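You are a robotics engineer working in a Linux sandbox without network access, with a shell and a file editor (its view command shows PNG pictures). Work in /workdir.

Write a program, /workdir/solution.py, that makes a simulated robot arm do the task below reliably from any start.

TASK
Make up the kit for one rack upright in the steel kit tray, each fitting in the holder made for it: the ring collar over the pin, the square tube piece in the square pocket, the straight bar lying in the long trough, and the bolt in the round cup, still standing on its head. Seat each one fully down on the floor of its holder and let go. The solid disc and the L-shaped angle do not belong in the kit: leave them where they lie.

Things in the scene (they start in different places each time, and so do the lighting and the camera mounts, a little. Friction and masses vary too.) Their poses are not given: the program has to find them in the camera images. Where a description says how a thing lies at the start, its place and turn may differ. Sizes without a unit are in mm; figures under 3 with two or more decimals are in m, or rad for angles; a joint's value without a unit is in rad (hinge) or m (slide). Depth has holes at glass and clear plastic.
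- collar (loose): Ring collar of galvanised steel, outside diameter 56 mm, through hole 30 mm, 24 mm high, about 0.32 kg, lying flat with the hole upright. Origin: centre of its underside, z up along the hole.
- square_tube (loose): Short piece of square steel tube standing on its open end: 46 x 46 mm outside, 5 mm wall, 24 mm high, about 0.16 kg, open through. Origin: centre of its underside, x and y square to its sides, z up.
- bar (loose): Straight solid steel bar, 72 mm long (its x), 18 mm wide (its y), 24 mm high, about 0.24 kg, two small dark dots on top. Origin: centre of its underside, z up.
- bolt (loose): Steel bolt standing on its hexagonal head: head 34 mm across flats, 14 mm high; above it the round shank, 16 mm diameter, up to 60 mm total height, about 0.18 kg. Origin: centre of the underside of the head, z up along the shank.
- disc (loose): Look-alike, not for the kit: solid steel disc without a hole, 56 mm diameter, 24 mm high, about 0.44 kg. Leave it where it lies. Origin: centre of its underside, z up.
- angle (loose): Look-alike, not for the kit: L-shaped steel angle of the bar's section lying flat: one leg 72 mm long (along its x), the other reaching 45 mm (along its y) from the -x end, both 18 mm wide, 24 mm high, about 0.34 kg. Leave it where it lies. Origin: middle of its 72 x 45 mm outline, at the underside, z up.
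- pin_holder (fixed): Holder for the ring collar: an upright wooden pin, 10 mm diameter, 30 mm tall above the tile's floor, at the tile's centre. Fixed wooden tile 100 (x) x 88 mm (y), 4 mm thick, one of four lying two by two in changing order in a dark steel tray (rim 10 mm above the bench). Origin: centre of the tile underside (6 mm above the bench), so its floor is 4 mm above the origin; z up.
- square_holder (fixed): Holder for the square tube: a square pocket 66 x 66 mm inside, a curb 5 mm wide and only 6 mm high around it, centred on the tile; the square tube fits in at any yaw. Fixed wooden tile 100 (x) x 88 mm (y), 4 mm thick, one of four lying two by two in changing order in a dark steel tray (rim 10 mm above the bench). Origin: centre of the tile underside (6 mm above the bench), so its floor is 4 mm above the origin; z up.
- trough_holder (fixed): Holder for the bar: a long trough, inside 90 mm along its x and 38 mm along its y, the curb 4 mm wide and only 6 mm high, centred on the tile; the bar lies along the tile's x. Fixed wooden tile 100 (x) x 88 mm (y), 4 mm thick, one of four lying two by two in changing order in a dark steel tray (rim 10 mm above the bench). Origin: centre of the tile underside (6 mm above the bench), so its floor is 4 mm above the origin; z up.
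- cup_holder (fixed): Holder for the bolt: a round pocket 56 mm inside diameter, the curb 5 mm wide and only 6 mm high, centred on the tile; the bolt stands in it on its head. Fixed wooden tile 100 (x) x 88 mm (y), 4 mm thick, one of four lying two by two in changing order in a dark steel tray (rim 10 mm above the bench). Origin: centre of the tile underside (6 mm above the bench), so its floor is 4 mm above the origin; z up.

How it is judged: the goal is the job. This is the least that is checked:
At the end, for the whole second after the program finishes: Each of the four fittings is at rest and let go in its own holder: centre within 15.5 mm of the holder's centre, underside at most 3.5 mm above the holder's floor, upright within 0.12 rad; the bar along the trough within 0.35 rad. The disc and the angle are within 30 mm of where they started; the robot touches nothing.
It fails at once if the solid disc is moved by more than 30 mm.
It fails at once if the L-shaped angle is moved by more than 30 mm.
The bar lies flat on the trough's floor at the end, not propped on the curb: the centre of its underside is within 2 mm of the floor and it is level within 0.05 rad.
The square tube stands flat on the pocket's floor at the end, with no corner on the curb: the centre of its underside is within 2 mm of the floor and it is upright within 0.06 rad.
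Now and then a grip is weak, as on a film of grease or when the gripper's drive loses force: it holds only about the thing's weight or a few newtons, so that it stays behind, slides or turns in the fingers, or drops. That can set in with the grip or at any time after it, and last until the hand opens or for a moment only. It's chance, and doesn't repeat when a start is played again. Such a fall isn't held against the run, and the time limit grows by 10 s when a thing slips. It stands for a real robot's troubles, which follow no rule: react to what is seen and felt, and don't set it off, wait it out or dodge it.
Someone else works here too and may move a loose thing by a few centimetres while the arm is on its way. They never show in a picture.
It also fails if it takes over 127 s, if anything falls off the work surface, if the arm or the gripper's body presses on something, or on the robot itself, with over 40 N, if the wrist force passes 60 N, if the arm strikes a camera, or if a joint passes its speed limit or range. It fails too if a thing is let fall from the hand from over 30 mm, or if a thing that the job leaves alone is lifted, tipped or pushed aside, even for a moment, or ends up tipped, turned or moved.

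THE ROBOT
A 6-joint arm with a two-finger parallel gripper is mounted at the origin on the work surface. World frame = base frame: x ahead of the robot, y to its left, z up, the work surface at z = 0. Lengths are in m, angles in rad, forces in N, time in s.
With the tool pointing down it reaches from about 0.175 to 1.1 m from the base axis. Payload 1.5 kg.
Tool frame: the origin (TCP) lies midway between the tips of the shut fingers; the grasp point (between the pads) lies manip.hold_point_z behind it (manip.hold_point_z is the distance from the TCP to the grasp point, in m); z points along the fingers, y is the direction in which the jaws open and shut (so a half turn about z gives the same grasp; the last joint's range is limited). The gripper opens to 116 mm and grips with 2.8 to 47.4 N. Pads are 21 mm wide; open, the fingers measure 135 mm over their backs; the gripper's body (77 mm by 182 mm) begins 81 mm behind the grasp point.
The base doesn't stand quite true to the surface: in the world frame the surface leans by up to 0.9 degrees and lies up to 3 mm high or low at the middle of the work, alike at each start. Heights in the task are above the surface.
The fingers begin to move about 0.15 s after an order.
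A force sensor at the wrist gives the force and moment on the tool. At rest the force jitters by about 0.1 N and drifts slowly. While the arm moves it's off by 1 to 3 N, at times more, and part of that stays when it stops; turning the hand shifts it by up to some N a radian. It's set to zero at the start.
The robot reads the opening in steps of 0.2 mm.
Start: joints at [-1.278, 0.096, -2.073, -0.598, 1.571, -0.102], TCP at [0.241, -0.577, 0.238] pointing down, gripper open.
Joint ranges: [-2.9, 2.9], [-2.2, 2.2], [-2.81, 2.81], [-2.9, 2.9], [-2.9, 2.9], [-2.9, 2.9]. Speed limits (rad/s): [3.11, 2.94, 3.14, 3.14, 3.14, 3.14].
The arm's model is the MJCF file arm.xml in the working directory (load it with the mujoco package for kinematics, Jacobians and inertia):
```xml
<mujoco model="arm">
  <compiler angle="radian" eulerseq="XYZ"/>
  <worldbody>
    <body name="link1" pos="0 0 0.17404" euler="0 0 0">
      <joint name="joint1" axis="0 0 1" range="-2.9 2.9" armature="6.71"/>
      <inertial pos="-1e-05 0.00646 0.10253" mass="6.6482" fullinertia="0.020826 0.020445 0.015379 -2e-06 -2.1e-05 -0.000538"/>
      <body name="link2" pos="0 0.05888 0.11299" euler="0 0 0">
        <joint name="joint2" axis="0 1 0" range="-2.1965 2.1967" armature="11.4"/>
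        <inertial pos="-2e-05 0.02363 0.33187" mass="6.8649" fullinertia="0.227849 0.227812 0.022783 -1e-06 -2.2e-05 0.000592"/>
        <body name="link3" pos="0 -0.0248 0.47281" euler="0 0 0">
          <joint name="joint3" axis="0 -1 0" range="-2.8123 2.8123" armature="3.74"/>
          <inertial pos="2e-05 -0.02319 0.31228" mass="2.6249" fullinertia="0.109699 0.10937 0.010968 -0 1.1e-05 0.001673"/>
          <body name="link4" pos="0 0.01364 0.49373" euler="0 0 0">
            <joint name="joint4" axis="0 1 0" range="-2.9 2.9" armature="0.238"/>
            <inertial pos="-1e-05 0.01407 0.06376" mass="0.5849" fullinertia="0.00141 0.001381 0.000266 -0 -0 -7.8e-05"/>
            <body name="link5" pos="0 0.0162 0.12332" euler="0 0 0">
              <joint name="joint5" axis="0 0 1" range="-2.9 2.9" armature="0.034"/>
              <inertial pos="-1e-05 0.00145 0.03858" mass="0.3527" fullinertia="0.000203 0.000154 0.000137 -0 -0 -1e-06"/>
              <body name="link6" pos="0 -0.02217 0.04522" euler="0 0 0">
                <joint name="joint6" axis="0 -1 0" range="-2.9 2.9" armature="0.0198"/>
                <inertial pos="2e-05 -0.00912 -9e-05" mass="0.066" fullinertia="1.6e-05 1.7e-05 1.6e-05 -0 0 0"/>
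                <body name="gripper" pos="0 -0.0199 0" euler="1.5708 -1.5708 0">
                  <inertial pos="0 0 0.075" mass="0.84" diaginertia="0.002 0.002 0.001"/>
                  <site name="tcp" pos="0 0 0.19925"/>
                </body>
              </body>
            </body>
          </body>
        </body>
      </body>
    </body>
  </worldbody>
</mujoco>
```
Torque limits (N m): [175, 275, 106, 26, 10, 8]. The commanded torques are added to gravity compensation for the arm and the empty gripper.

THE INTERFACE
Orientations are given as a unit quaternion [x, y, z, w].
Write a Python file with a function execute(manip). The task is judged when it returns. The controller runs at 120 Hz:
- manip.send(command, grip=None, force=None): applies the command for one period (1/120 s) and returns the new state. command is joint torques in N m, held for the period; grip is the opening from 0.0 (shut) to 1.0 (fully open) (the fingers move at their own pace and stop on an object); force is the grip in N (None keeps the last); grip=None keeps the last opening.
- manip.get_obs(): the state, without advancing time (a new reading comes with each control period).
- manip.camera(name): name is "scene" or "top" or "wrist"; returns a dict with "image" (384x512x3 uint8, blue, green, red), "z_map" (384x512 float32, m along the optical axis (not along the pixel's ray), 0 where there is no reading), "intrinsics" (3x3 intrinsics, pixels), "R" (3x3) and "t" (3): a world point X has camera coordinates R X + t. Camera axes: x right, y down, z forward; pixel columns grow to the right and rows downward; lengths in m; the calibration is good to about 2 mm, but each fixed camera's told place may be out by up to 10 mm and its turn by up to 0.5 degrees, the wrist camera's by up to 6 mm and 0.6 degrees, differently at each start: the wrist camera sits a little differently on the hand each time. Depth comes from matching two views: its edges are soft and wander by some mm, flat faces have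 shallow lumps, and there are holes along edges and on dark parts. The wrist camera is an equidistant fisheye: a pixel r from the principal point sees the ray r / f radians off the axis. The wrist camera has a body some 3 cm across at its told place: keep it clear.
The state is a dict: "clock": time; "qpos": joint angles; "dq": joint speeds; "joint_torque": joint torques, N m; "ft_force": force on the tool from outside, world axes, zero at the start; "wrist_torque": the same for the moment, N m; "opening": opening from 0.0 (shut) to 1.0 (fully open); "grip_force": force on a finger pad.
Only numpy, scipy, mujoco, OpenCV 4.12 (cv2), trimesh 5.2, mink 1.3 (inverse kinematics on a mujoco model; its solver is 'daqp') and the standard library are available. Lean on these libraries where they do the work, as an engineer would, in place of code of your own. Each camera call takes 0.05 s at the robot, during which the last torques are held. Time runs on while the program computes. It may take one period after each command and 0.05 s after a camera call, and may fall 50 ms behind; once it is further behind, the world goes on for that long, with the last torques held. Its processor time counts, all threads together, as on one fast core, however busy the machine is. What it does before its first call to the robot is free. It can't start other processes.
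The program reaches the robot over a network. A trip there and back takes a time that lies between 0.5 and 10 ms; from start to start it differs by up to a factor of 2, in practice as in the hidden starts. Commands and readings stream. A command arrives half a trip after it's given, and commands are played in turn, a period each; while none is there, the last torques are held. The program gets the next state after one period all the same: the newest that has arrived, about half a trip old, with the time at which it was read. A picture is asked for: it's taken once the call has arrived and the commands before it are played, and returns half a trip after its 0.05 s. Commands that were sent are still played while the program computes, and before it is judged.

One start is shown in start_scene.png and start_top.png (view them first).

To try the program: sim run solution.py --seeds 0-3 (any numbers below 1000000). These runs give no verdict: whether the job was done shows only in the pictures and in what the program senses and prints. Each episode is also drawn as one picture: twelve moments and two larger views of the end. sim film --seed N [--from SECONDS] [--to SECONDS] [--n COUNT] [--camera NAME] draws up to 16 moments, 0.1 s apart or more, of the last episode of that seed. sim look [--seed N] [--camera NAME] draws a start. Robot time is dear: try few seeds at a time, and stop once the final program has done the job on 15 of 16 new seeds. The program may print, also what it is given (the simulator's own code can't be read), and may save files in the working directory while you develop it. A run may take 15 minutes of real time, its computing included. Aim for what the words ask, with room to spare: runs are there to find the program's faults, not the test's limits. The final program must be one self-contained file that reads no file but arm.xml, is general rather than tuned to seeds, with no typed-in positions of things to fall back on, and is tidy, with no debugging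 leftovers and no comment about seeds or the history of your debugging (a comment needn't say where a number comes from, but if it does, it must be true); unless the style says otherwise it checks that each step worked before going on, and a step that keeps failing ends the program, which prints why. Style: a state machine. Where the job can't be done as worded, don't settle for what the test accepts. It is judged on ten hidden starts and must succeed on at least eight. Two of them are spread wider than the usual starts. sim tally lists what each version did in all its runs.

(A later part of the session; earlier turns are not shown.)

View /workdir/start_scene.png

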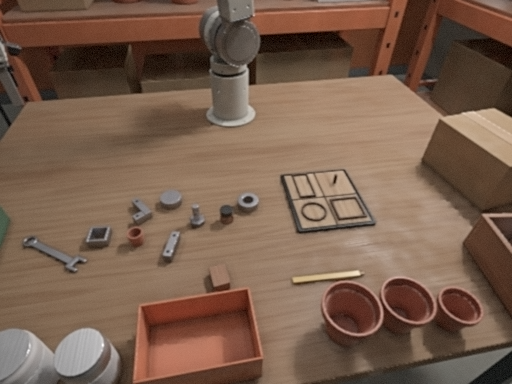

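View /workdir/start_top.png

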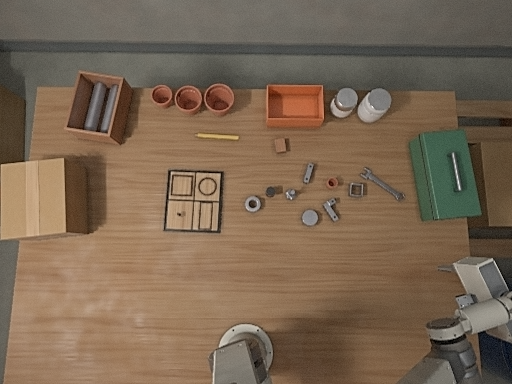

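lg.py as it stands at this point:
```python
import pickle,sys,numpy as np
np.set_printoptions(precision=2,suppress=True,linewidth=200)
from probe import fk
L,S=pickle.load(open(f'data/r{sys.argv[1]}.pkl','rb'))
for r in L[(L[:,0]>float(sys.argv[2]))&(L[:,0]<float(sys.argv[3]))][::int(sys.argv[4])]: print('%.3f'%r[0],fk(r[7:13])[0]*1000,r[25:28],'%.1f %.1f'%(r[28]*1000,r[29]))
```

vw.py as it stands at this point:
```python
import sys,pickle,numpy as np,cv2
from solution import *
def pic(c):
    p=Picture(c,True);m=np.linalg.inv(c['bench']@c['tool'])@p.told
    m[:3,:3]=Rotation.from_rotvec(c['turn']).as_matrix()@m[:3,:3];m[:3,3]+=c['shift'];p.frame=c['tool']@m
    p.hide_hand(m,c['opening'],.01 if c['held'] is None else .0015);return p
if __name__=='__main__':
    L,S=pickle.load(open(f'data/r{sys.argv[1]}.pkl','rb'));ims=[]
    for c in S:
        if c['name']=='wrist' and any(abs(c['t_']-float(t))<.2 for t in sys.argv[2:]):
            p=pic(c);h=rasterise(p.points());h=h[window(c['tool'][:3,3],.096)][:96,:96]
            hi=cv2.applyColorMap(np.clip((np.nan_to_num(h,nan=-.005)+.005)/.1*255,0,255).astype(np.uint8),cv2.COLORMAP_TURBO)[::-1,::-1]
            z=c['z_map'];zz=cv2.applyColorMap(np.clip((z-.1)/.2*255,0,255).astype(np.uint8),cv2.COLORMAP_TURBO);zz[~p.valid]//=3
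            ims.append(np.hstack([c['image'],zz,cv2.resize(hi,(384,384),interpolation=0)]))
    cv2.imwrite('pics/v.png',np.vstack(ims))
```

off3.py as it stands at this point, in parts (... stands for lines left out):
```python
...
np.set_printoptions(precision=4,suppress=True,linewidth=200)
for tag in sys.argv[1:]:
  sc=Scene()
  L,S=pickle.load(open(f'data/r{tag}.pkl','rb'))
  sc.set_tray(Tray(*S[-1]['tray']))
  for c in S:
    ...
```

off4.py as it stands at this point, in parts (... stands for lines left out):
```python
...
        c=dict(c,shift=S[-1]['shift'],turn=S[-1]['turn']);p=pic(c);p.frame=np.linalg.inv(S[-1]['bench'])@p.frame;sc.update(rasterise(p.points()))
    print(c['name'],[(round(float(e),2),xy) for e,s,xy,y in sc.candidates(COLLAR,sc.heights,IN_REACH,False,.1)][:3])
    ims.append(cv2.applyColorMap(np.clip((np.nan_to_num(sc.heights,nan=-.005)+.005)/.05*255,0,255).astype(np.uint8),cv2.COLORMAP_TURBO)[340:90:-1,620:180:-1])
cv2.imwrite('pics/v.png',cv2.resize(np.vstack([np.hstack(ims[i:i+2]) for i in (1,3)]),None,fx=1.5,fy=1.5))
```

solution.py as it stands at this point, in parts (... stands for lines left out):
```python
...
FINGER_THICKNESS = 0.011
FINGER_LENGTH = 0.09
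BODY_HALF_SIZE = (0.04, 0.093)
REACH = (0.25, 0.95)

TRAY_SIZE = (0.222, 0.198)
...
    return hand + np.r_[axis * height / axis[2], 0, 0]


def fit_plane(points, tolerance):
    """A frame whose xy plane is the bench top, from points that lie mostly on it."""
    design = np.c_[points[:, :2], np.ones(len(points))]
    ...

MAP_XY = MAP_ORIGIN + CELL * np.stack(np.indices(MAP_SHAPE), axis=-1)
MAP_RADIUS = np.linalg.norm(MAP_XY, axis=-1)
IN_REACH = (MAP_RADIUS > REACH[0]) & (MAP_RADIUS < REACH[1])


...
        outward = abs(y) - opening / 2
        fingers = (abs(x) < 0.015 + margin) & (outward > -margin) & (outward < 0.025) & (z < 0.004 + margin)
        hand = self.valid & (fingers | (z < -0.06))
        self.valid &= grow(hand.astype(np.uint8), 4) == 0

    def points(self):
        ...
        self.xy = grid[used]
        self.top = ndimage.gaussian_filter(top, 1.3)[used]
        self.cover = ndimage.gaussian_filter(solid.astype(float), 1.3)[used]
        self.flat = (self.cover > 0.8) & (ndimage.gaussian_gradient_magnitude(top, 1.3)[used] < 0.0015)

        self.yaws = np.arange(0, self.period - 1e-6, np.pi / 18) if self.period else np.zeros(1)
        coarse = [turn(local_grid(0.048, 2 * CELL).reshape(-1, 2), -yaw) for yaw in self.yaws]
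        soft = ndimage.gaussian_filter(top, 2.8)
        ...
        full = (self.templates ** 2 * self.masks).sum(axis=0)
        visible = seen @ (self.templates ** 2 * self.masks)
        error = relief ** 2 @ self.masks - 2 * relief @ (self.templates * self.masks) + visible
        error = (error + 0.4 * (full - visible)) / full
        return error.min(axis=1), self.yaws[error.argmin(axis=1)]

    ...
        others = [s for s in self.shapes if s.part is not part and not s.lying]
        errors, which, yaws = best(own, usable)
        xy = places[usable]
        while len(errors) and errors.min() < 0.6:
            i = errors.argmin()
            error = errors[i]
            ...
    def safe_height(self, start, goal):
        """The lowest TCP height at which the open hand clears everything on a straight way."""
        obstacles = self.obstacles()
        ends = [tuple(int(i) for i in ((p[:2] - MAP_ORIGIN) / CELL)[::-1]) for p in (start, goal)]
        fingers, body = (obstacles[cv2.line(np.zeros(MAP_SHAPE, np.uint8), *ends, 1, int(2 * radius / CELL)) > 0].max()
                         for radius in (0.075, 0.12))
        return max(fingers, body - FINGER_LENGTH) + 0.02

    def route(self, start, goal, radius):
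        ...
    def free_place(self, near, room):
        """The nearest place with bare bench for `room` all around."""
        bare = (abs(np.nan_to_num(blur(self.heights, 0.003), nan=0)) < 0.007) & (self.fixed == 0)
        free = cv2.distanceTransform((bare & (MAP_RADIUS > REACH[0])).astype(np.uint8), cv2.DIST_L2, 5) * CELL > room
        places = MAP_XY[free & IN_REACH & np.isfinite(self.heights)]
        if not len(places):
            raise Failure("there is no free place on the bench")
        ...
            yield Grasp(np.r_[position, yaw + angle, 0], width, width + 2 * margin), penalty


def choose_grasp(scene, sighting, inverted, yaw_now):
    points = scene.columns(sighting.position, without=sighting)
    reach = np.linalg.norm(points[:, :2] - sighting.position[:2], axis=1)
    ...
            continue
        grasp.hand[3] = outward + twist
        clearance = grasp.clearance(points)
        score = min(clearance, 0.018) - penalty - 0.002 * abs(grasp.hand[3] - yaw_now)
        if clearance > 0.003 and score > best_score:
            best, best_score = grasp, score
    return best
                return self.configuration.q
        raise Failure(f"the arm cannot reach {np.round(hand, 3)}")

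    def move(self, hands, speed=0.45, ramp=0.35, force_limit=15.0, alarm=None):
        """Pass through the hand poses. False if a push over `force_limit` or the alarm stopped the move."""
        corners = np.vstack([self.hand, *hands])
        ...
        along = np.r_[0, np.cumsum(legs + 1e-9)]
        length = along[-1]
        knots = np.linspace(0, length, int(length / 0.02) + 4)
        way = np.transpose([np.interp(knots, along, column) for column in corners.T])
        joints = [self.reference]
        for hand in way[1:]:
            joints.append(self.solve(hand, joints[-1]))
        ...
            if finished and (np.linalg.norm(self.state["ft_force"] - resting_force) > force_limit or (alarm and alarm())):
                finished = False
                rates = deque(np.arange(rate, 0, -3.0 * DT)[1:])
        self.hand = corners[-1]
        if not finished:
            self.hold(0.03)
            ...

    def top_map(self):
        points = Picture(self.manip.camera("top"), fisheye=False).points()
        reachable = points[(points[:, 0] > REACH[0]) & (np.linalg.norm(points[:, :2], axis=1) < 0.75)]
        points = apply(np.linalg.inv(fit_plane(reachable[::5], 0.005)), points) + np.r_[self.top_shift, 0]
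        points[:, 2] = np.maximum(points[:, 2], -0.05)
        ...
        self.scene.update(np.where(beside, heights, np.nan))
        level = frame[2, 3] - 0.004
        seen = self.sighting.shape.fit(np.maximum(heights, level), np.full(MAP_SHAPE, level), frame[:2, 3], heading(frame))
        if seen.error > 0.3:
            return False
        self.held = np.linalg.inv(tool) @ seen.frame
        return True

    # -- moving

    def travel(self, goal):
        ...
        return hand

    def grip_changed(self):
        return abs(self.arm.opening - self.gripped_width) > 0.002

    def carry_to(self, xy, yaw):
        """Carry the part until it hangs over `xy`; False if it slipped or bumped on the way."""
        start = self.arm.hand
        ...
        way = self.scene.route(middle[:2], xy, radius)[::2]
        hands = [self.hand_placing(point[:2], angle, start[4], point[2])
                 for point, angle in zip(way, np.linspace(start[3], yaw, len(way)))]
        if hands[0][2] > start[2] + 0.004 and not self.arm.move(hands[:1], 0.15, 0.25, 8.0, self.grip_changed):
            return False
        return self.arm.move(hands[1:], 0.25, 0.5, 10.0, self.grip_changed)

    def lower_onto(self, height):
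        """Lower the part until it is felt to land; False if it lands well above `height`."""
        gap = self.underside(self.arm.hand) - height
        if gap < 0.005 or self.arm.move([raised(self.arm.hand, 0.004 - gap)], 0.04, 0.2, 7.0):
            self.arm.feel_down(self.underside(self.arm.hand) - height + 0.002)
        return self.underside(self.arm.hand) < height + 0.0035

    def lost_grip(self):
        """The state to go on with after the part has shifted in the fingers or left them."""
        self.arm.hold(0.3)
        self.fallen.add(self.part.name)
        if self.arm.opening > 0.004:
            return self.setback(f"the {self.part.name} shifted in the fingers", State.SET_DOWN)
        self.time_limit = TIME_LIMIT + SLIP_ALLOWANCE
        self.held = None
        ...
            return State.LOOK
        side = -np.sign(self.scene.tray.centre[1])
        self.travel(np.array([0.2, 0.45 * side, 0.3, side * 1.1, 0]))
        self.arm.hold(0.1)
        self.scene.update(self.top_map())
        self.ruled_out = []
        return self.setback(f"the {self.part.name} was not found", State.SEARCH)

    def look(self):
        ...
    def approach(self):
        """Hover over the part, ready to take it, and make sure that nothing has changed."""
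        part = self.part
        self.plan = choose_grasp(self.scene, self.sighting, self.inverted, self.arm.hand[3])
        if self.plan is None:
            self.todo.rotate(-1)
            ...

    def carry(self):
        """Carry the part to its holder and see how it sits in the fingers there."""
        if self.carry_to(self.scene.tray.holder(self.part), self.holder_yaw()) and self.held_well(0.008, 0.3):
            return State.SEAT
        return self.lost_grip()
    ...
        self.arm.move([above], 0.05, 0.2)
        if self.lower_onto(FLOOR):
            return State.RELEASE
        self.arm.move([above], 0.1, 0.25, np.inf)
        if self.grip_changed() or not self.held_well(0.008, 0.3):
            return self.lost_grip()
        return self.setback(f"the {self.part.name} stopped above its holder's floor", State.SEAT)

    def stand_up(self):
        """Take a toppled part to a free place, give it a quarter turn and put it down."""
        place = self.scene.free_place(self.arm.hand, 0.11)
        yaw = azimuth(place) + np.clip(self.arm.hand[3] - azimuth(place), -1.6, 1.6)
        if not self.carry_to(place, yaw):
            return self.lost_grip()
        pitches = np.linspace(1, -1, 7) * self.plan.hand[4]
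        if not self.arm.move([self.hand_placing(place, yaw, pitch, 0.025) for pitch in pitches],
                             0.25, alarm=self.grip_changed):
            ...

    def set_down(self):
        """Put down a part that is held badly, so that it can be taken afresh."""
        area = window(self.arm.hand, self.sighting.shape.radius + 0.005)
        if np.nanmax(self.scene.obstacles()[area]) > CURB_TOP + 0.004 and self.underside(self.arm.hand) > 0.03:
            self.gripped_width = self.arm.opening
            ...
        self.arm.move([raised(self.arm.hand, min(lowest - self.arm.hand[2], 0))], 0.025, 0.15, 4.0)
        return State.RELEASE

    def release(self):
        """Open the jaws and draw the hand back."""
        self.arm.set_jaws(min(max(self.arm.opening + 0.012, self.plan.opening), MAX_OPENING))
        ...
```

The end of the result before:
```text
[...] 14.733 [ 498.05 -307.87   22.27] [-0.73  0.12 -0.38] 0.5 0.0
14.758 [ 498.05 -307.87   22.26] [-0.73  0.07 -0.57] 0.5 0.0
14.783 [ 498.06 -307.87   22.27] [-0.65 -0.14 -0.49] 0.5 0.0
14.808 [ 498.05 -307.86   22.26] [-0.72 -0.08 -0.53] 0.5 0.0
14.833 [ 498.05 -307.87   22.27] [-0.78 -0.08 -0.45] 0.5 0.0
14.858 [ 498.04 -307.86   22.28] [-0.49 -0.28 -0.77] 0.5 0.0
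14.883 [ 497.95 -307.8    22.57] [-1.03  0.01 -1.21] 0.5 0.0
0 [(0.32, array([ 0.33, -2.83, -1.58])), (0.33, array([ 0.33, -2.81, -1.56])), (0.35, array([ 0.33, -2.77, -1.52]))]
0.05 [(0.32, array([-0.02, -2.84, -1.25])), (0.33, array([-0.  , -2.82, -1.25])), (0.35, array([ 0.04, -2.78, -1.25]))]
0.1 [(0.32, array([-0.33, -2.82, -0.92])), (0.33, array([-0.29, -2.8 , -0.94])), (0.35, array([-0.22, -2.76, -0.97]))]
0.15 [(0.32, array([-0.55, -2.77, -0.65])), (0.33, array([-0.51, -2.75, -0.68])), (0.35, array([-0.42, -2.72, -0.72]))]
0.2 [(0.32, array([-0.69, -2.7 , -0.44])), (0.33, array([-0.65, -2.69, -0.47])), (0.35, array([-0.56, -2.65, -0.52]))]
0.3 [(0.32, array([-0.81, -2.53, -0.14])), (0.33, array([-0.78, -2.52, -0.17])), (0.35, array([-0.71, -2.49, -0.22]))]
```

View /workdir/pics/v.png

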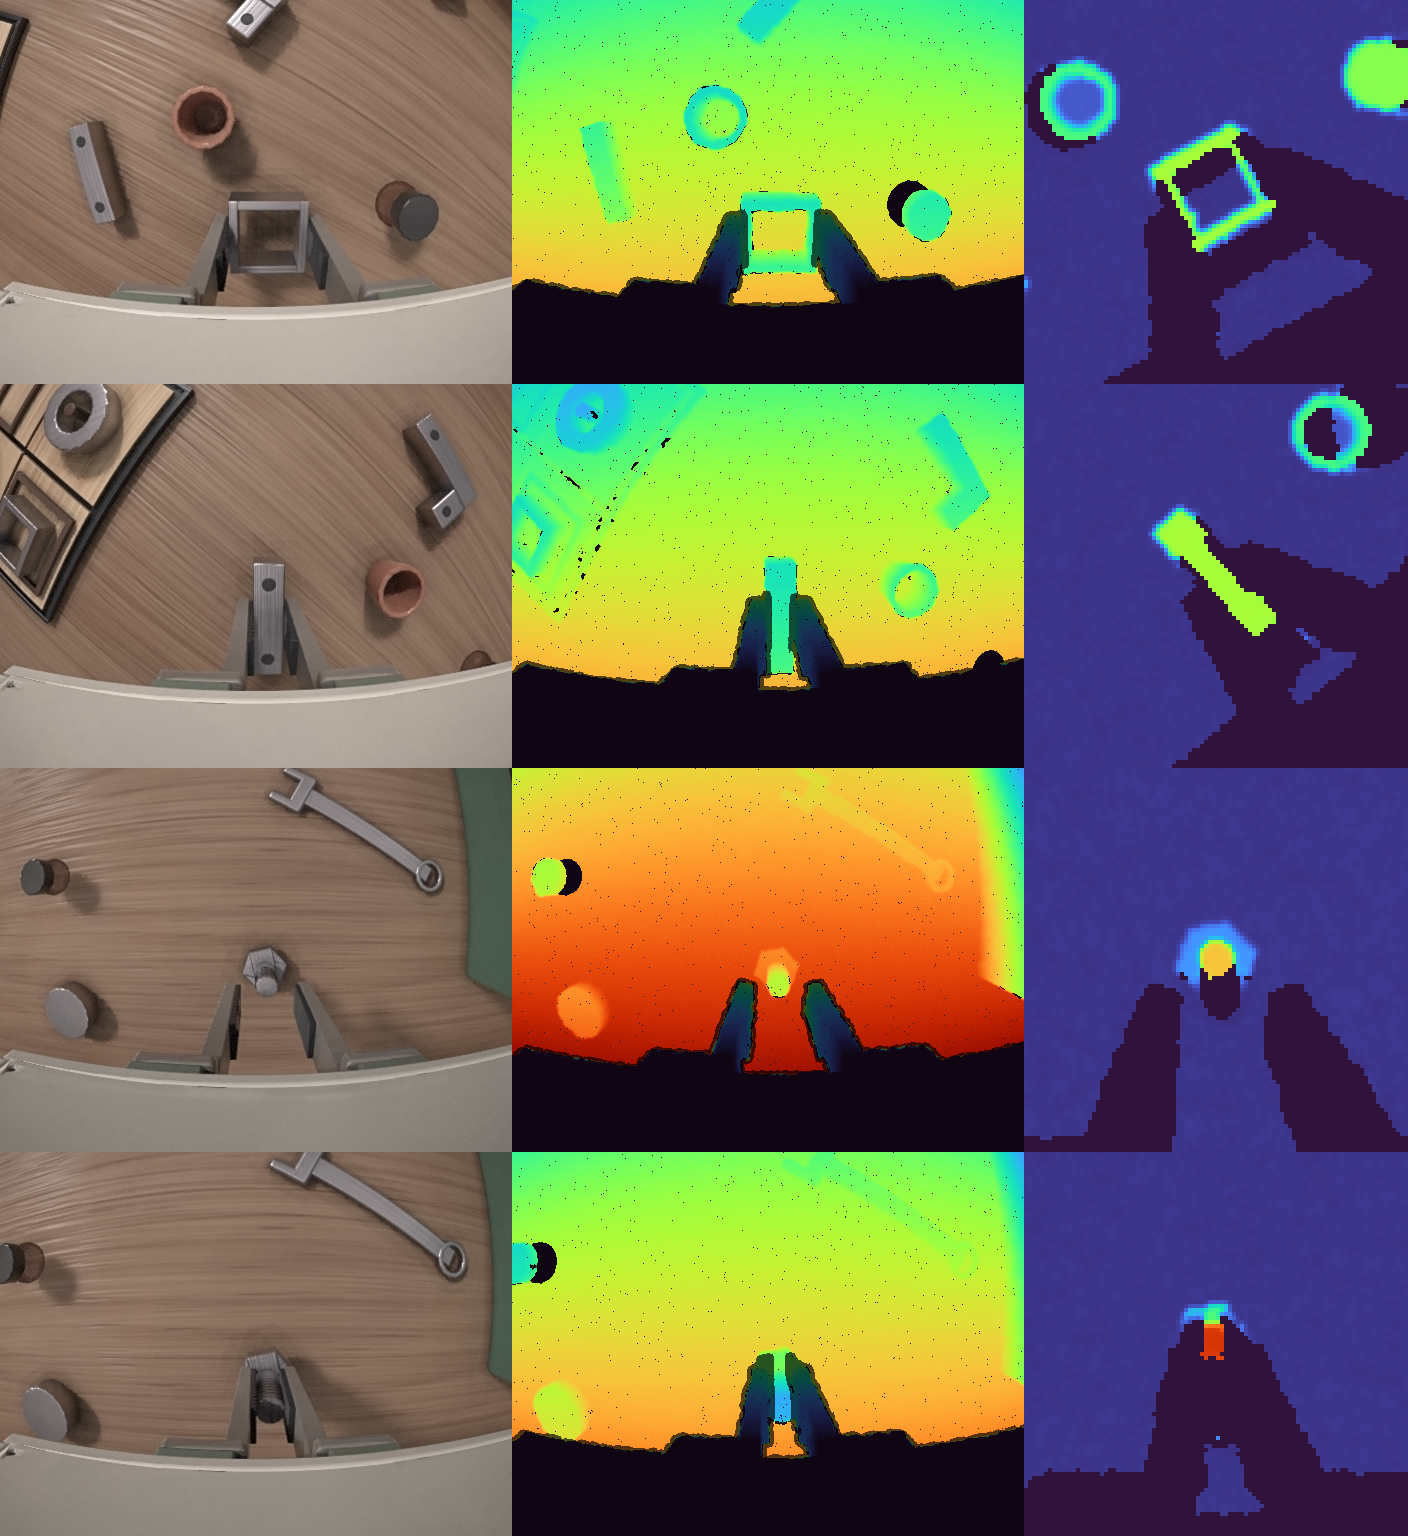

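```bash
cd /workdir; cat > ed.py <<'E'
def edit(*pairs):
    s=open('solution.py').read()
    for a,b in pairs:
        if isinstance(a,tuple):
            i=s.index(a[0]);j=s.index(a[1],i);s=s[:i]+b+s[j:]
        else:
            assert s.count(a)==1,(s.count(a),a);s=s.replace(a,b)
    open('solution.py','w').write(s)
E
python - <<'E'
from ed import edit
edit(
("REACH = (0.25, 0.95)","REACH = (0.345, 0.9)     # of the downward hand, without flipping the wrist"),
("IN_REACH = (MAP_RADIUS > REACH[0]) &","IN_REACH = (MAP_RADIUS > REACH[0] - 0.005) &"),
("def fit_plane(",'''def straight_way(corners, along, knots):
    """Hand poses on straight lines between the corners, bent outward where the base is too near."""
    way = np.transpose([np.interp(knots, along, column) for column in np.transpose(corners)])
    way[:, :2] *= np.maximum(REACH[0] / np.linalg.norm(way[:, :2], axis=1, keepdims=True), 1)
    return way


def fit_plane('''),
("        way = np.transpose([np.interp(knots, along, column) for column in corners.T])\n","        way = straight_way(corners, along, knots)\n"),
("self.hand = corners[-1]","self.hand = way[-1]"),
(("        ends = [tuple(int","        return max(fingers"),'''        way = straight_way([start, goal], [0, 1], np.linspace(0, 1, 12))
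        line = [((way[:, :2] - MAP_ORIGIN) / CELL)[:, ::-1].astype(np.int32)]
        swept = (cv2.polylines(np.zeros(MAP_SHAPE, np.uint8), line, False, 1, int(2 * radius / CELL))
                 for radius in (0.075, 0.12))
        fingers, body = (obstacles[mask > 0].max() for mask in swept)
'''),
("reachable = points[(points[:, 0] > REACH[0]) &","reachable = points[(points[:, 0] > 0.2) &"),
("(bare & (MAP_RADIUS > REACH[0])).astype","bare.astype"),
("places = MAP_XY[free & IN_REACH & np.isfinite(self.heights)]","places = MAP_XY[free & IN_REACH & (MAP_RADIUS > REACH[0] + 0.07) & np.isfinite(self.heights)]"),
("error + 0.4 * (full","error + 0.6 * (full"),("errors.min() < 0.6","errors.min() < 0.5"),
("grow(hand.astype(np.uint8), 4)","grow(hand.astype(np.uint8), 3)"),
("[used] < 0.0015)\n","[used] < 0.0015)\n        self.flat &= lying | (self.top > 0.75 * top.max())\n"),
(("        if seen.error > 0.3:","    # -- moving"),'''        if seen.error > 0.35:
            return False
        # The jaws centre the part and square it up; it can only slide along them and swing about them.
        x, _, z = apply(np.linalg.inv(tool), seen.position)
        swing = np.arcsin(seen.frame[:3, 2] @ tool[:3, 0])
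        quarter = np.pi / 2 * np.round((heading(seen.frame) - heading(tool)) / (np.pi / 2))
        self.held = transform((x, 0, z), roll=np.pi) @ transform(pitch=swing) @ transform(yaw=quarter)
        return True

'''),
('''        return abs(self.arm.opening - self.gripped_width) > 0.002
''','''        return abs(self.arm.opening - self.gripped_width) > 0.002 or self.arm.state["grip_force"] < 0.8 * GRIP_FORCE

    def jaws_empty(self):
        return self.arm.opening < self.plan.width - 0.008
'''),
("0.004 - gap)], 0.04, 0.2, 7.0)","0.004 - gap)], 0.04, 0.2, 7.0, self.grip_changed)"),
('''        self.arm.hold(0.3)
        self.fallen.add(self.part.name)
        if self.arm.opening > 0.004:
''','''        self.arm.hold(0.1)
        self.fallen.add(self.part.name)
        if not self.jaws_empty():
'''),
('''        self.arm.move([above], 0.1, 0.25, np.inf)
        if self.grip_changed() or not self.held_well(0.008, 0.3):
''','''        if self.grip_changed() or not (self.arm.move([above], 0.1, 0.25, np.inf, self.grip_changed)
                                       and self.held_well(0.008, 0.3)):
'''),
(("        area = window(self.arm.hand, self.sighting","    def release"),'''        hand = self.arm.hand
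        below = self.scene.obstacles()[window(hand, self.sighting.shape.radius + 0.005)].max()
        over_holder = np.linalg.norm(hand[:2] - self.scene.tray.holder(self.part)) < 0.008
        if below > CURB_TOP + 0.004 and self.underside(hand) > below and not over_holder:
            self.carry_to(self.scene.free_place(hand, 0.06), hand[3], self.jaws_empty)
            hand = self.arm.hand
        ground = self.scene.ground[window(hand, self.plan.width / 2 + FINGER_THICKNESS)]
        drop = min(self.underside(hand) - ground.min() + 0.001, hand[2] - ground.max() - 0.002)
        if drop > 0 and not self.jaws_empty():
            self.arm.move([raised(hand, -drop)], 0.025, 0.15, 6.0, self.jaws_empty)
        return self.lost_grip() if self.jaws_empty() else State.RELEASE

'''),
("def carry_to(self, xy, yaw):","def carry_to(self, xy, yaw, alarm):"),
("0.15, 0.25, 8.0, self.grip_changed)","0.15, 0.25, 8.0, alarm)"),("0.5, 10.0, self.grip_changed)","0.5, 10.0, alarm)"),
("        if self.carry_to(self.scene.tray.holder(self.part), self.holder_yaw()) and self.held_well(0.008, 0.3):","        if (self.carry_to(self.scene.tray.holder(self.part), self.holder_yaw(), self.grip_changed)\n                and self.held_well(0.008, 0.3)):"),
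('''        yaw = azimuth(place) + np.clip(self.arm.hand[3] - azimuth(place), -1.6, 1.6)
        if not self.carry_to(place, yaw):''','''        yaw = azimuth(place) + np.clip(self.arm.hand[3] - azimuth(place), -1.6, 1.6)
        if self.plan.hand[4] and np.linalg.norm(place) < 0.55:  # Near the base the hand can only lean sideways.
            yaw = azimuth(place) + np.copysign(np.pi / 2, yaw - azimuth(place))
        if not self.carry_to(place, yaw, self.grip_changed):'''),
("def choose_grasp(scene, sighting, inverted, yaw_now):","def choose_grasp(scene, arm, sighting, inverted):"),
("abs(grasp.hand[3] - yaw_now)","abs(grasp.hand[3] - arm.hand[3])"),
("        if clearance > 0.003 and score > best_score:","        if clearance > 0.003 and score > best_score and (not grasp.hand[4] or arm.reaches(grasp.hand)):"),
("choose_grasp(self.scene, self.sighting, self.inverted, self.arm.hand[3])","choose_grasp(self.scene, self.arm, self.sighting, self.inverted)"),
("    def move(self, hands,",'''    def reaches(self, hand):
        """Whether the arm can take this pose and come to it from above."""
        try:
            q = self.reference
            for pose in np.vstack([np.linspace(self.hand, backed_off(hand, 0.08), 6), backed_off(hand, 0.04), hand]):
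                q = self.solve(pose, q)
        except Failure:
            return False
        return True

    def move(self, hands,'''),
)
E
python - <<'E'
import pickle,glob,numpy as np
for f in glob.glob('data/r*.pkl')+glob.glob('old/r*.pkl'):
    L,S=pickle.load(open(f,'rb'));g=L[:,29];st=np.convolve(g>20,np.ones(24),'same')>23.5
    print(f,g[st].min(),np.percentile(g[st],[1,5]))
E
mv data/r* old;  sim run dev.py --seeds 2-5; grep -h -A9 -B4 "##.*\(slip\|shift\|moved\|not\|no \|stopped\)" data/r*.txt; grep -h "fit bolt" data/r*.txt
```

```text
data/r21847881.pkl 39.99802125824999 [39.9983616  39.99887751]
data/r21852618.pkl 27.233520013396628 [39.99602554 39.99695241]
old/r21838360.pkl 39.99850062886253 [39.99926034 39.9995219 ]
old/r21839003.pkl 39.99577934599074 [39.99662811 39.99772395]
old/r21825052.pkl 39.7205219524767 [39.99775134 39.9984588 ]
seed 2: ran (58.58 s, 0.78 s of it while the program computed)
  peaks (forces smoothed over 0.04 s; joint_speed as a share of its limit): {'wrist_N': 17.65, 'joint_speed': 0.64}; upsets: ['collar was moved 19 mm at 1.7 s']
  printed:
      19.3 s  the collar is seated
      21.6 s  the square tube was not found
      33.0 s  the square tube is seated
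      45.7 s  the bar is seated
      56.1 s  the bolt is seated
      56.8 s  complete
    tag 21871197 mount [ 0.004  -0.0001 -0.0013] [ 0.0029 -0.0003  0.    ] bench [0.009  0.0013 1.    ] 0.0021094426049544724
seed 3: ran (59.92 s, 0.69 s of it while the program computed)
  peaks (forces smoothed over 0.04 s; joint_speed as a share of its limit): {'wrist_N': 17.6, 'joint_speed': 0.64}; upsets: ['collar was moved 25 mm at 10.8 s']
  printed:
      22.4 s  the collar is seated
      33.1 s  the square tube is seated
      44.0 s  the bar is seated
      57.4 s  the bolt is seated
      58.2 s  complete
    tag 21871311 mount [-0.0011 -0.0004  0.0029] [-0.0062  0.0027  0.    ] bench [0.009  0.0014 1.    ] 0.0020881061940190996
seed 4: ran (62.53 s, 0.56 s of it while the program computed)
  peaks (forces smoothed over 0.04 s; joint_speed as a share of its limit): {'wrist_N': 20.38, 'joint_speed': 0.64}
  printed:
      21.3 s  the collar is seated
      23.5 s  the square tube was not found
      34.3 s  the square tube is seated
      38.9 s  the bar shifted in the fingers
      49.4 s  the bar is seated
      60.1 s  the bolt is seated
      60.8 s  complete
    tag 21871396 mount [-0.0021  0.0005 -0.0042] [-0.0034  0.0029  0.    ] bench [0.0089 0.0015 1.    ] 0.0020589125063692148
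seed 5: ran (56.24 s, 0.68 s of it while the program computed)
  peaks (forces smoothed over 0.04 s; joint_speed as a share of its limit): {'wrist_N': 19.57, 'joint_speed': 0.64}
  printed:
      19.8 s  the collar is seated
      31.4 s  the square tube is seated
      43.5 s  the bar is seated
      53.8 s  the bolt is seated
      54.5 s  complete
    tag 21870840 mount [-0.0045 -0.0013 -0.0037] [-0.0009 -0.0005  0.    ] bench [0.009  0.0013 1.    ] 0.0020773898560967874
seed 2 drawn, picture: /workdir/pics/film_11_2.png
seed 3 drawn, picture: /workdir/pics/film_11_3.png
seed 4 drawn, picture: /workdir/pics/film_11_4.png
seed 5 drawn, picture: /workdir/pics/film_11_5.png
4 run
 18.60 LOOK collar [ 0.4956  0.2364  0.0723  0.1591 -0.    ]
 19.26     fit collar  [0.4953 0.2366 0.01  ] yaw 0.000 lean 0.003 err 0.056 rel [-0.0003  0.0001]
 19.26 ## the collar is seated
 19.26 SEARCH square tube [0.4284 0.2178 0.1006 0.1591 0.    ]
 21.57 ## the square tube was not found
 21.57 SEARCH square tube [ 0.2  -0.45  0.3  -1.1   0.  ]
 21.57 LOOK square tube [ 0.2  -0.45  0.3  -1.1   0.  ]
 23.30     fit square tube  [ 0.5737 -0.2073 -0.0008] yaw 0.987 lean 0.018 err 0.060 rel [-0.002  -0.3285]
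 23.30 APPROACH square tube [ 0.5377 -0.1538  0.1007 -1.1     0.    ]
 24.61     fit square tube  [ 0.5748 -0.2086 -0.0004] yaw 0.979 lean 0.034 err 0.064 rel [-0.0009 -0.3298]
 24.61 GRASP square tube [ 0.5738 -0.2074  0.0628 -2.1541  0.    ]
 26.52 LIFT square tube [ 0.5738 -0.2074  0.0082 -2.1541  0.    ]
 27.12     fit square tube  [ 0.5745 -0.2083  0.0217] yaw 0.974 lean 0.025 err 0.131 rel [-0.0012 -0.3295]
 27.12 CARRY square tube [ 0.5738 -0.2074  0.0302 -2.1541  0.    ]
--
 20.65 LOOK collar [ 0.5176  0.2031  0.0722  0.1207 -0.0005]
 21.31     fit collar  [0.5175 0.2031 0.01  ] yaw -0.150 lean 0.006 err 0.081 rel [0.0003 0.0003]
 21.31 ## the collar is seated
 21.31 SEARCH square tube [0.4498 0.1871 0.1006 0.1207 0.    ]
 23.53 ## the square tube was not found
 23.53 SEARCH square tube [ 0.2  -0.45  0.3  -1.1   0.  ]
 23.53 LOOK square tube [ 0.2  -0.45  0.3  -1.1   0.  ]
 25.24     fit square tube  [ 0.4571 -0.115  -0.001 ] yaw 0.499 lean 0.008 err 0.077 rel [-0.0377 -0.2287]
 25.24 APPROACH square tube [ 0.4177 -0.0577  0.1007 -1.1     0.    ]
 26.22     fit square tube  [ 0.4576 -0.1158 -0.0005] yaw 0.507 lean 0.002 err 0.073 rel [-0.0372 -0.2295]
 26.22 GRASP square tube [ 0.4571 -0.1151  0.0617 -1.0722  0.    ]
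 28.12 LIFT square tube [ 0.4571 -0.1151  0.008  -1.0722  0.    ]
 28.73     fit square tube  [ 0.458  -0.116   0.0217] yaw 0.494 lean 0.017 err 0.128 rel [-0.0368 -0.2297]
 28.73 CARRY square tube [ 0.4571 -0.1151  0.03   -1.0722  0.    ]
--
 37.12     fit bar  [ 0.6449 -0.0532  0.    ] yaw 0.463 lean 0.006 err 0.015 rel [ 0.0474 -0.141 ]
 37.12 GRASP bar [ 0.6447 -0.0525  0.0491  0.4766  0.    ]
 38.72 LIFT bar [ 0.6447 -0.0525  0.0091  0.4766  0.    ]
 38.83     stopped [ 0.6447 -0.0527  0.0093  0.4758  0.0002] [ 0.3031 -0.0838 -1.4602] under -0.0
 38.92 ## the bar shifted in the fingers
 38.92 SET_DOWN bar [ 0.6447 -0.0527  0.0093  0.4758  0.0002]
 39.17 RELEASE bar [ 0.6447 -0.0527  0.0083  0.4758  0.0002]
 40.20 LOOK bar [ 0.6447 -0.0527  0.0633  0.4758  0.0002]
 40.98     fit bar  [ 0.6446 -0.0528  0.0001] yaw 0.476 lean 0.002 err 0.031 rel [ 0.047  -0.1406]
 40.98 APPROACH bar [ 0.5866 -0.0913  0.1006  0.4758  0.    ]
 42.08     fit bar  [ 0.645  -0.0527  0.    ] yaw 0.484 lean 0.003 err 0.012 rel [ 0.0474 -0.1405]
 42.08 GRASP bar [ 0.6446 -0.0528  0.0491  0.4761  0.    ]
 43.67 LIFT bar [ 0.6446 -0.0528  0.0091  0.4761  0.    ]
 44.27     fit bar  [ 0.6462 -0.0551  0.0217] yaw 0.539 lean 0.006 err 0.077 rel [ 0.0486 -0.1429]
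 44.68     fit bolt  [ 0.5055 -0.0434  0.0008] yaw 0.001 lean 0.003 err 0.017 rel [-0.0208 -0.2457]
 45.84     fit bolt  [ 0.5044 -0.0425  0.0009] yaw 0.000 lean 0.009 err 0.036 rel [-0.0219 -0.2448]
 48.52     fit bolt  [ 0.5066 -0.0439  0.0232] yaw 0.001 lean 0.006 err 0.151 rel [-0.0196 -0.2461]
 50.58     fit bolt  [0.5266 0.2008 0.0322] yaw -0.260 lean 0.005 err 0.165 rel [ 0.0003 -0.0015]
 53.78     fit bolt  [0.5258 0.2021 0.0109] yaw -0.007 lean 0.001 err 0.020 rel [-0.0005 -0.0001]
 54.52     fit bolt  [0.5257 0.2022 0.0101] yaw 0.000 lean 0.008 err 0.035 rel [-0.0006 -0.    ]
 46.88     fit bolt  [ 0.6687 -0.0143  0.0001] yaw -0.000 lean 0.002 err 0.010 rel [ 0.1957 -0.1617]
 48.02     fit bolt  [ 0.6687 -0.0142  0.0001] yaw 0.000 lean 0.005 err 0.039 rel [ 0.1957 -0.1615]
 50.69     fit bolt  [ 0.6699 -0.0145  0.0223] yaw 0.000 lean 0.003 err 0.159 rel [ 0.197  -0.1619]
 52.83     fit bolt  [0.4731 0.1465 0.0317] yaw -0.261 lean 0.003 err 0.158 rel [ 0.0001 -0.0008]
 56.11     fit bolt  [0.4722 0.1474 0.0103] yaw -0.000 lean 0.003 err 0.011 rel [-0.0008  0.    ]
 56.84     fit bolt  [0.4718 0.1472 0.0102] yaw 0.000 lean 0.008 err 0.057 rel [-0.0012 -0.0002]
 46.17     fit bolt  [ 0.4576 -0.4113  0.0001] yaw -0.000 lean 0.001 err 0.017 rel [ 0.0857 -0.6905]
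 47.33     fit bolt  [ 0.4579 -0.4113  0.    ] yaw 0.000 lean 0.005 err 0.046 rel [ 0.086  -0.6905]
 50.01     fit bolt  [ 0.458  -0.4121  0.0218] yaw -0.003 lean 0.002 err 0.160 rel [ 0.0861 -0.6914]
 53.94     fit bolt  [0.372  0.2787 0.038 ] yaw 0.001 lean 0.001 err 0.149 rel [ 0.0001 -0.0005]
 57.44     fit bolt  [0.3711 0.2792 0.0101] yaw 0.000 lean 0.005 err 0.022 rel [-0.0008  0.    ]
 58.18     fit bolt  [0.3716 0.2791 0.01  ] yaw -0.043 lean 0.006 err 0.048 rel [-0.0003 -0.0001]
 50.46     fit bolt  [ 0.561  -0.1204  0.    ] yaw -0.003 lean 0.006 err 0.020 rel [-0.059  -0.2975]
 51.62     fit bolt  [ 0.5607 -0.1207 -0.0002] yaw 0.000 lean 0.006 err 0.044 rel [-0.0593 -0.2978]
 54.29     fit bolt  [ 0.5619 -0.1208  0.0219] yaw -0.005 lean 0.000 err 0.154 rel [-0.0581 -0.2979]
 56.75     fit bolt  [0.6204 0.1764 0.0317] yaw -0.264 lean 0.000 err 0.149 rel [ 0.0004 -0.0006]
 60.07     fit bolt  [0.6199 0.1773 0.0101] yaw 0.000 lean 0.003 err 0.023 rel [-0.      0.0003]
 60.80     fit bolt  [0.6195 0.1776 0.0099] yaw 0.000 lean 0.011 err 0.032 rel [-0.0005  0.0005]
```

View /workdir/pics/film_11_4.png

```bash
cd /workdir; python lg.py 21871396 38.45 39.3 3; sed -n '/38.72/,/50.46/p' data/r21871396.txt; cat > off4.py <<'E'
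import sys
from vw import *
np.set_printoptions(precision=4,suppress=True,linewidth=200)
ims=[]
for tag in (21871197,21871396):
  sc=Scene()
  L,S=pickle.load(open(f'data/r{tag}.pkl','rb'))
  sc.set_tray(Tray(*S[-1]['tray']))
  class J: top_shift=np.zeros(2)
  J.manip=type('m',(),dict(camera=lambda n:S[0]));H=Job.top_map(J);J.top_shift=sc.tray.centre-Tray.find(H,IN_REACH).centre;print(J.top_shift)
  for c in S[:9]:
    if c['name']=='top':
        sc.update(Job.top_map(J))
    elif c['st']!='survey':
        if c['st']=='calibrate':
            c=dict(c,shift=S[-1]['shift'],turn=S[-1]['turn']);p=pic(c);p.frame=np.linalg.inv(S[-1]['bench'])@p.frame
        else: p=pic(c)
        sc.update(rasterise(p.points()))
    print(c['st'],[(round(float(e),2),xy) for e,s,xy,y in sc.candidates(TUBE,sc.heights,IN_REACH,False,.1)][:3])
  ims.append(cv2.applyColorMap(np.clip((np.nan_to_num(sc.heights,nan=-.005)+.005)/.05*255,0,255).astype(np.uint8),cv2.COLORMAP_TURBO)[340:90:-1,620:180:-1])
cv2.imwrite('pics/v.png',cv2.resize(np.vstack(ims),None,fx=2,fy=2))
E
python off4.py
```

View /workdir/pics/v.png

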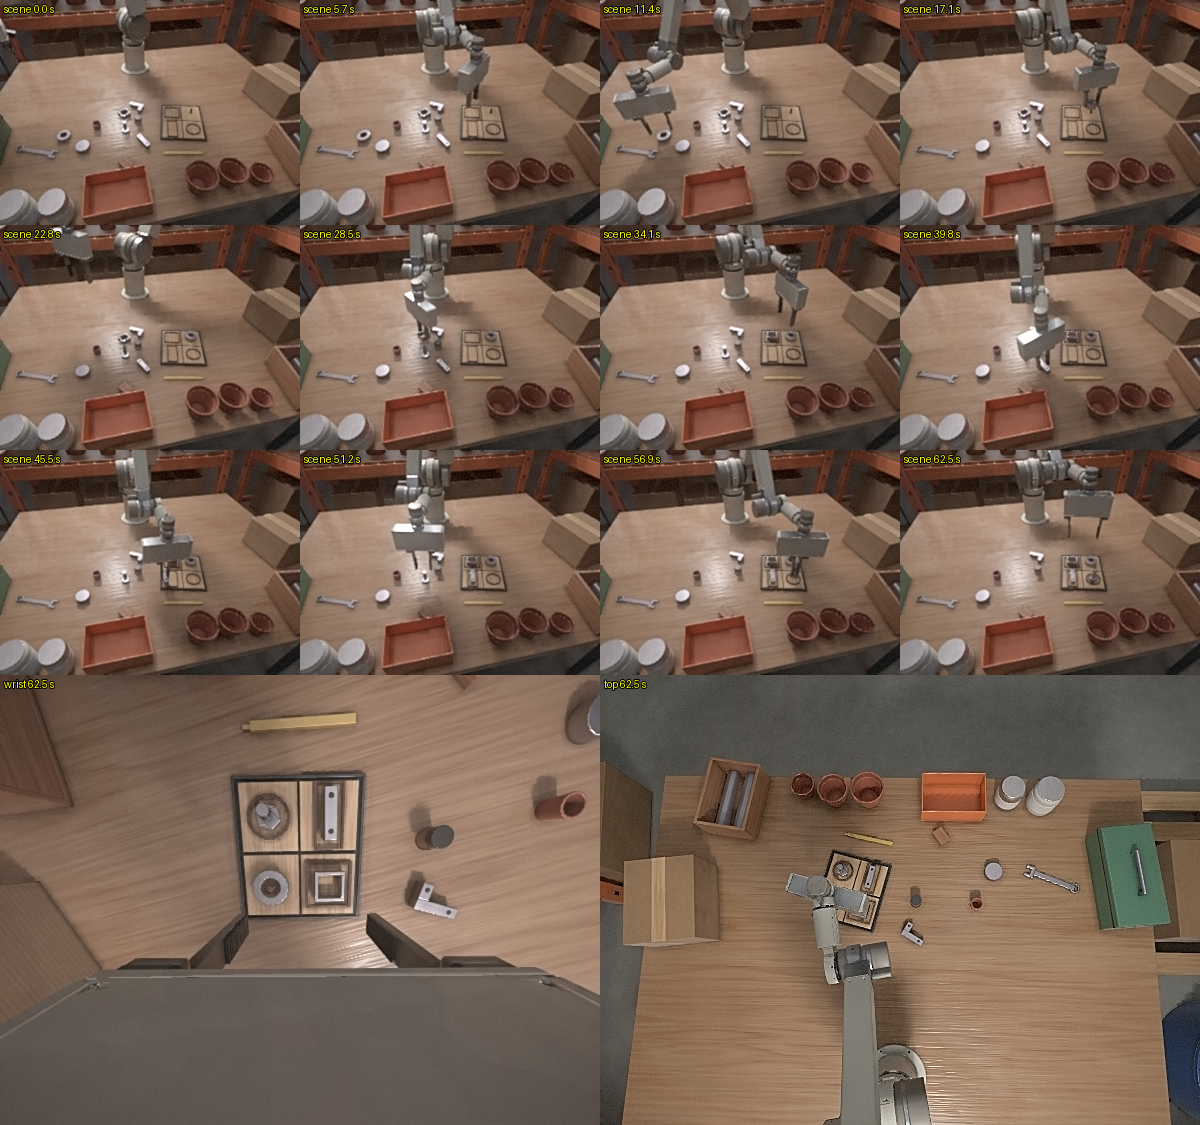

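```text
38.458 [644.79 -52.35   5.6 ] [0.78 0.28 0.06] 35.4 0.0
38.483 [644.75 -52.63   5.61] [ 0.44 -0.33  0.03] 34.0 0.0
38.508 [644.74 -52.63   5.61] [ 0.57  0.01 -0.06] 31.6 0.0
38.533 [644.75 -52.65   5.61] [ 0.61 -0.21 -0.01] 28.8 0.0
38.558 [644.74 -52.63   5.6 ] [ 0.71 -0.12 -0.02] 26.0 0.0
38.583 [644.75 -52.63   5.61] [ 0.65 -0.17 -0.03] 22.9 0.0
38.608 [644.74 -52.63   5.6 ] [ 0.72 -0.15 -0.06] 19.6 0.0
38.633 [644.75 -52.65   5.61] [ 0.99  0.55 -0.26] 17.7 39.9
38.658 [644.75 -52.66   5.62] [0.69 0.05 0.2 ] 17.7 39.9
38.683 [644.75 -52.65   5.61] [ 0.71 -0.03  0.19] 17.7 39.9
38.708 [644.76 -52.66   5.62] [0.77 0.1  0.41] 17.7 39.9
38.733 [644.75 -52.66   5.61] [0.79 0.11 0.32] 17.7 39.9
38.758 [644.74 -52.65   5.61] [0.68 0.   0.31] 17.7 39.9
38.783 [644.74 -52.66   5.61] [ 0.68 -0.14  0.13] 17.7 40.0
38.808 [644.71 -52.66   5.64] [ 0.35 -0.07 -2.04] 17.9 16.9
38.833 [644.78 -52.66   5.69] [ 0.41 -0.02 -0.24] 17.9 9.1
38.858 [644.78 -52.66   5.69] [ 0.59  0.01 -0.43] 17.9 7.3
38.883 [644.77 -52.66   5.69] [ 0.65  0.04 -0.54] 17.9 6.8
38.908 [644.77 -52.66   5.69] [ 0.48  0.13 -0.38] 17.9 6.6
38.933 [644.78 -52.66   5.69] [ 0.6   0.05 -0.3 ] 17.9 6.6
38.958 [644.77 -52.66   5.69] [ 0.54 -0.06 -0.43] 17.9 6.6
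38.983 [644.77 -52.65   5.68] [ 0.56  0.1  -0.34] 17.9 6.6
39.008 [644.78 -52.66   5.64] [0.53 0.32 1.33] 17.9 6.5
39.033 [644.64 -52.68   5.26] [ 1.12 -0.75  1.18] 17.9 6.5
39.058 [644.44 -52.71   4.71] [ 0.56 -0.74  0.44] 17.9 6.5
39.083 [644.51 -52.69   4.44] [0.8  0.17 0.85] 17.9 6.5
39.108 [644.49 -52.68   4.34] [1.1  0.12 0.33] 17.9 6.5
39.133 [644.49 -52.69   4.35] [0.43 0.14 0.01] 17.9 6.5
39.158 [644.5  -52.69   4.36] [0.51 0.22 0.19] 17.9 6.5
39.183 [644.5  -52.68   4.36] [0.47 0.16 0.31] 17.9 6.5
39.208 [644.5  -52.69   4.37] [0.54 0.23 0.41] 17.9 6.5
39.233 [644.51 -52.69   4.37] [0.46 0.18 0.38] 17.9 6.5
39.258 [644.51 -52.69   4.37] [0.53 0.15 0.46] 17.9 6.5
39.283 [644.5  -52.68   4.36] [0.54 0.22 0.35] 17.9 6.5
 38.72 LIFT bar [ 0.6447 -0.0525  0.0091  0.4766  0.    ]
 38.83     stopped [ 0.6447 -0.0527  0.0093  0.4758  0.0002] [ 0.3031 -0.0838 -1.4602] under -0.0
 38.92 ## the bar shifted in the fingers
 38.92 SET_DOWN bar [ 0.6447 -0.0527  0.0093  0.4758  0.0002]
 39.17 RELEASE bar [ 0.6447 -0.0527  0.0083  0.4758  0.0002]
 40.20 LOOK bar [ 0.6447 -0.0527  0.0633  0.4758  0.0002]
 40.98     fit bar  [ 0.6446 -0.0528  0.0001] yaw 0.476 lean 0.002 err 0.031 rel [ 0.047  -0.1406]
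 40.98 APPROACH bar [ 0.5866 -0.0913  0.1006  0.4758  0.    ]
 42.08     fit bar  [ 0.645  -0.0527  0.    ] yaw 0.484 lean 0.003 err 0.012 rel [ 0.0474 -0.1405]
 42.08 GRASP bar [ 0.6446 -0.0528  0.0491  0.4761  0.    ]
 43.67 LIFT bar [ 0.6446 -0.0528  0.0091  0.4761  0.    ]
 44.27     fit bar  [ 0.6462 -0.0551  0.0217] yaw 0.539 lean 0.006 err 0.077 rel [ 0.0486 -0.1429]
 44.27 CARRY bar [ 0.6446 -0.0528  0.0311  0.4761  0.    ]
 46.10     fit bar  [0.5973 0.0858 0.0318] yaw -0.218 lean 0.004 err 0.069 rel [-0.0003 -0.002 ]
 46.10 SEAT bar [ 0.5976  0.0878  0.0414 -0.246   0.    ]
 47.69     stopped [ 0.597   0.0876  0.0193 -0.2442  0.0001] [-0.486  -0.2726  1.8867] under 0.0099
 47.69 RELEASE bar [ 0.597   0.0876  0.0193 -0.2442  0.0001]
 48.73 LOOK bar [ 0.597   0.0876  0.0743 -0.2442  0.0001]
 49.38     fit bar  [0.5962 0.0877 0.0101] yaw 2.890 lean 0.003 err 0.025 rel [-0.0013 -0.0001]
 49.38 ## the bar is seated
 49.38 SEARCH bolt [ 0.5279  0.0969  0.1006 -0.2442  0.    ]
 49.38 LOOK bolt [ 0.5279  0.0969  0.1006 -0.2442  0.    ]
 50.46     fit bolt  [ 0.561  -0.1204  0.    ] yaw -0.003 lean 0.006 err 0.020 rel [-0.059  -0.2975]
[-0.0123 -0.0011]
survey [(0.23, array([ 0.576, -0.212])), (0.49, array([ 0.848, -0.152]))]
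survey [(0.23, array([ 0.576, -0.212])), (0.49, array([ 0.848, -0.152]))]
calibrate [(0.23, array([ 0.576, -0.212])), (0.49, array([ 0.848, -0.152]))]
calibrate [(0.23, array([ 0.576, -0.212])), (0.49, array([ 0.848, -0.152]))]
look [(0.28, array([ 0.576, -0.208])), (0.49, array([ 0.848, -0.152]))]
approach [(0.49, array([ 0.848, -0.152]))]
lift [(0.49, array([ 0.848, -0.152]))]
carry [(0.49, array([ 0.848, -0.152]))]
look [(0.49, array([ 0.848, -0.152]))]
[0.0014 0.0013]
survey [(0.23, array([ 0.456, -0.116]))]
survey [(0.23, array([ 0.456, -0.116]))]
calibrate [(0.23, array([ 0.456, -0.116]))]
calibrate [(0.22, array([ 0.456, -0.116]))]
look [(0.11, array([ 0.456, -0.116]))]
approach [(0.14, array([ 0.456, -0.116]))]
lift [(0.16, array([ 0.456, -0.116]))]
carry [(0.16, array([ 0.456, -0.116]))]
look []
```

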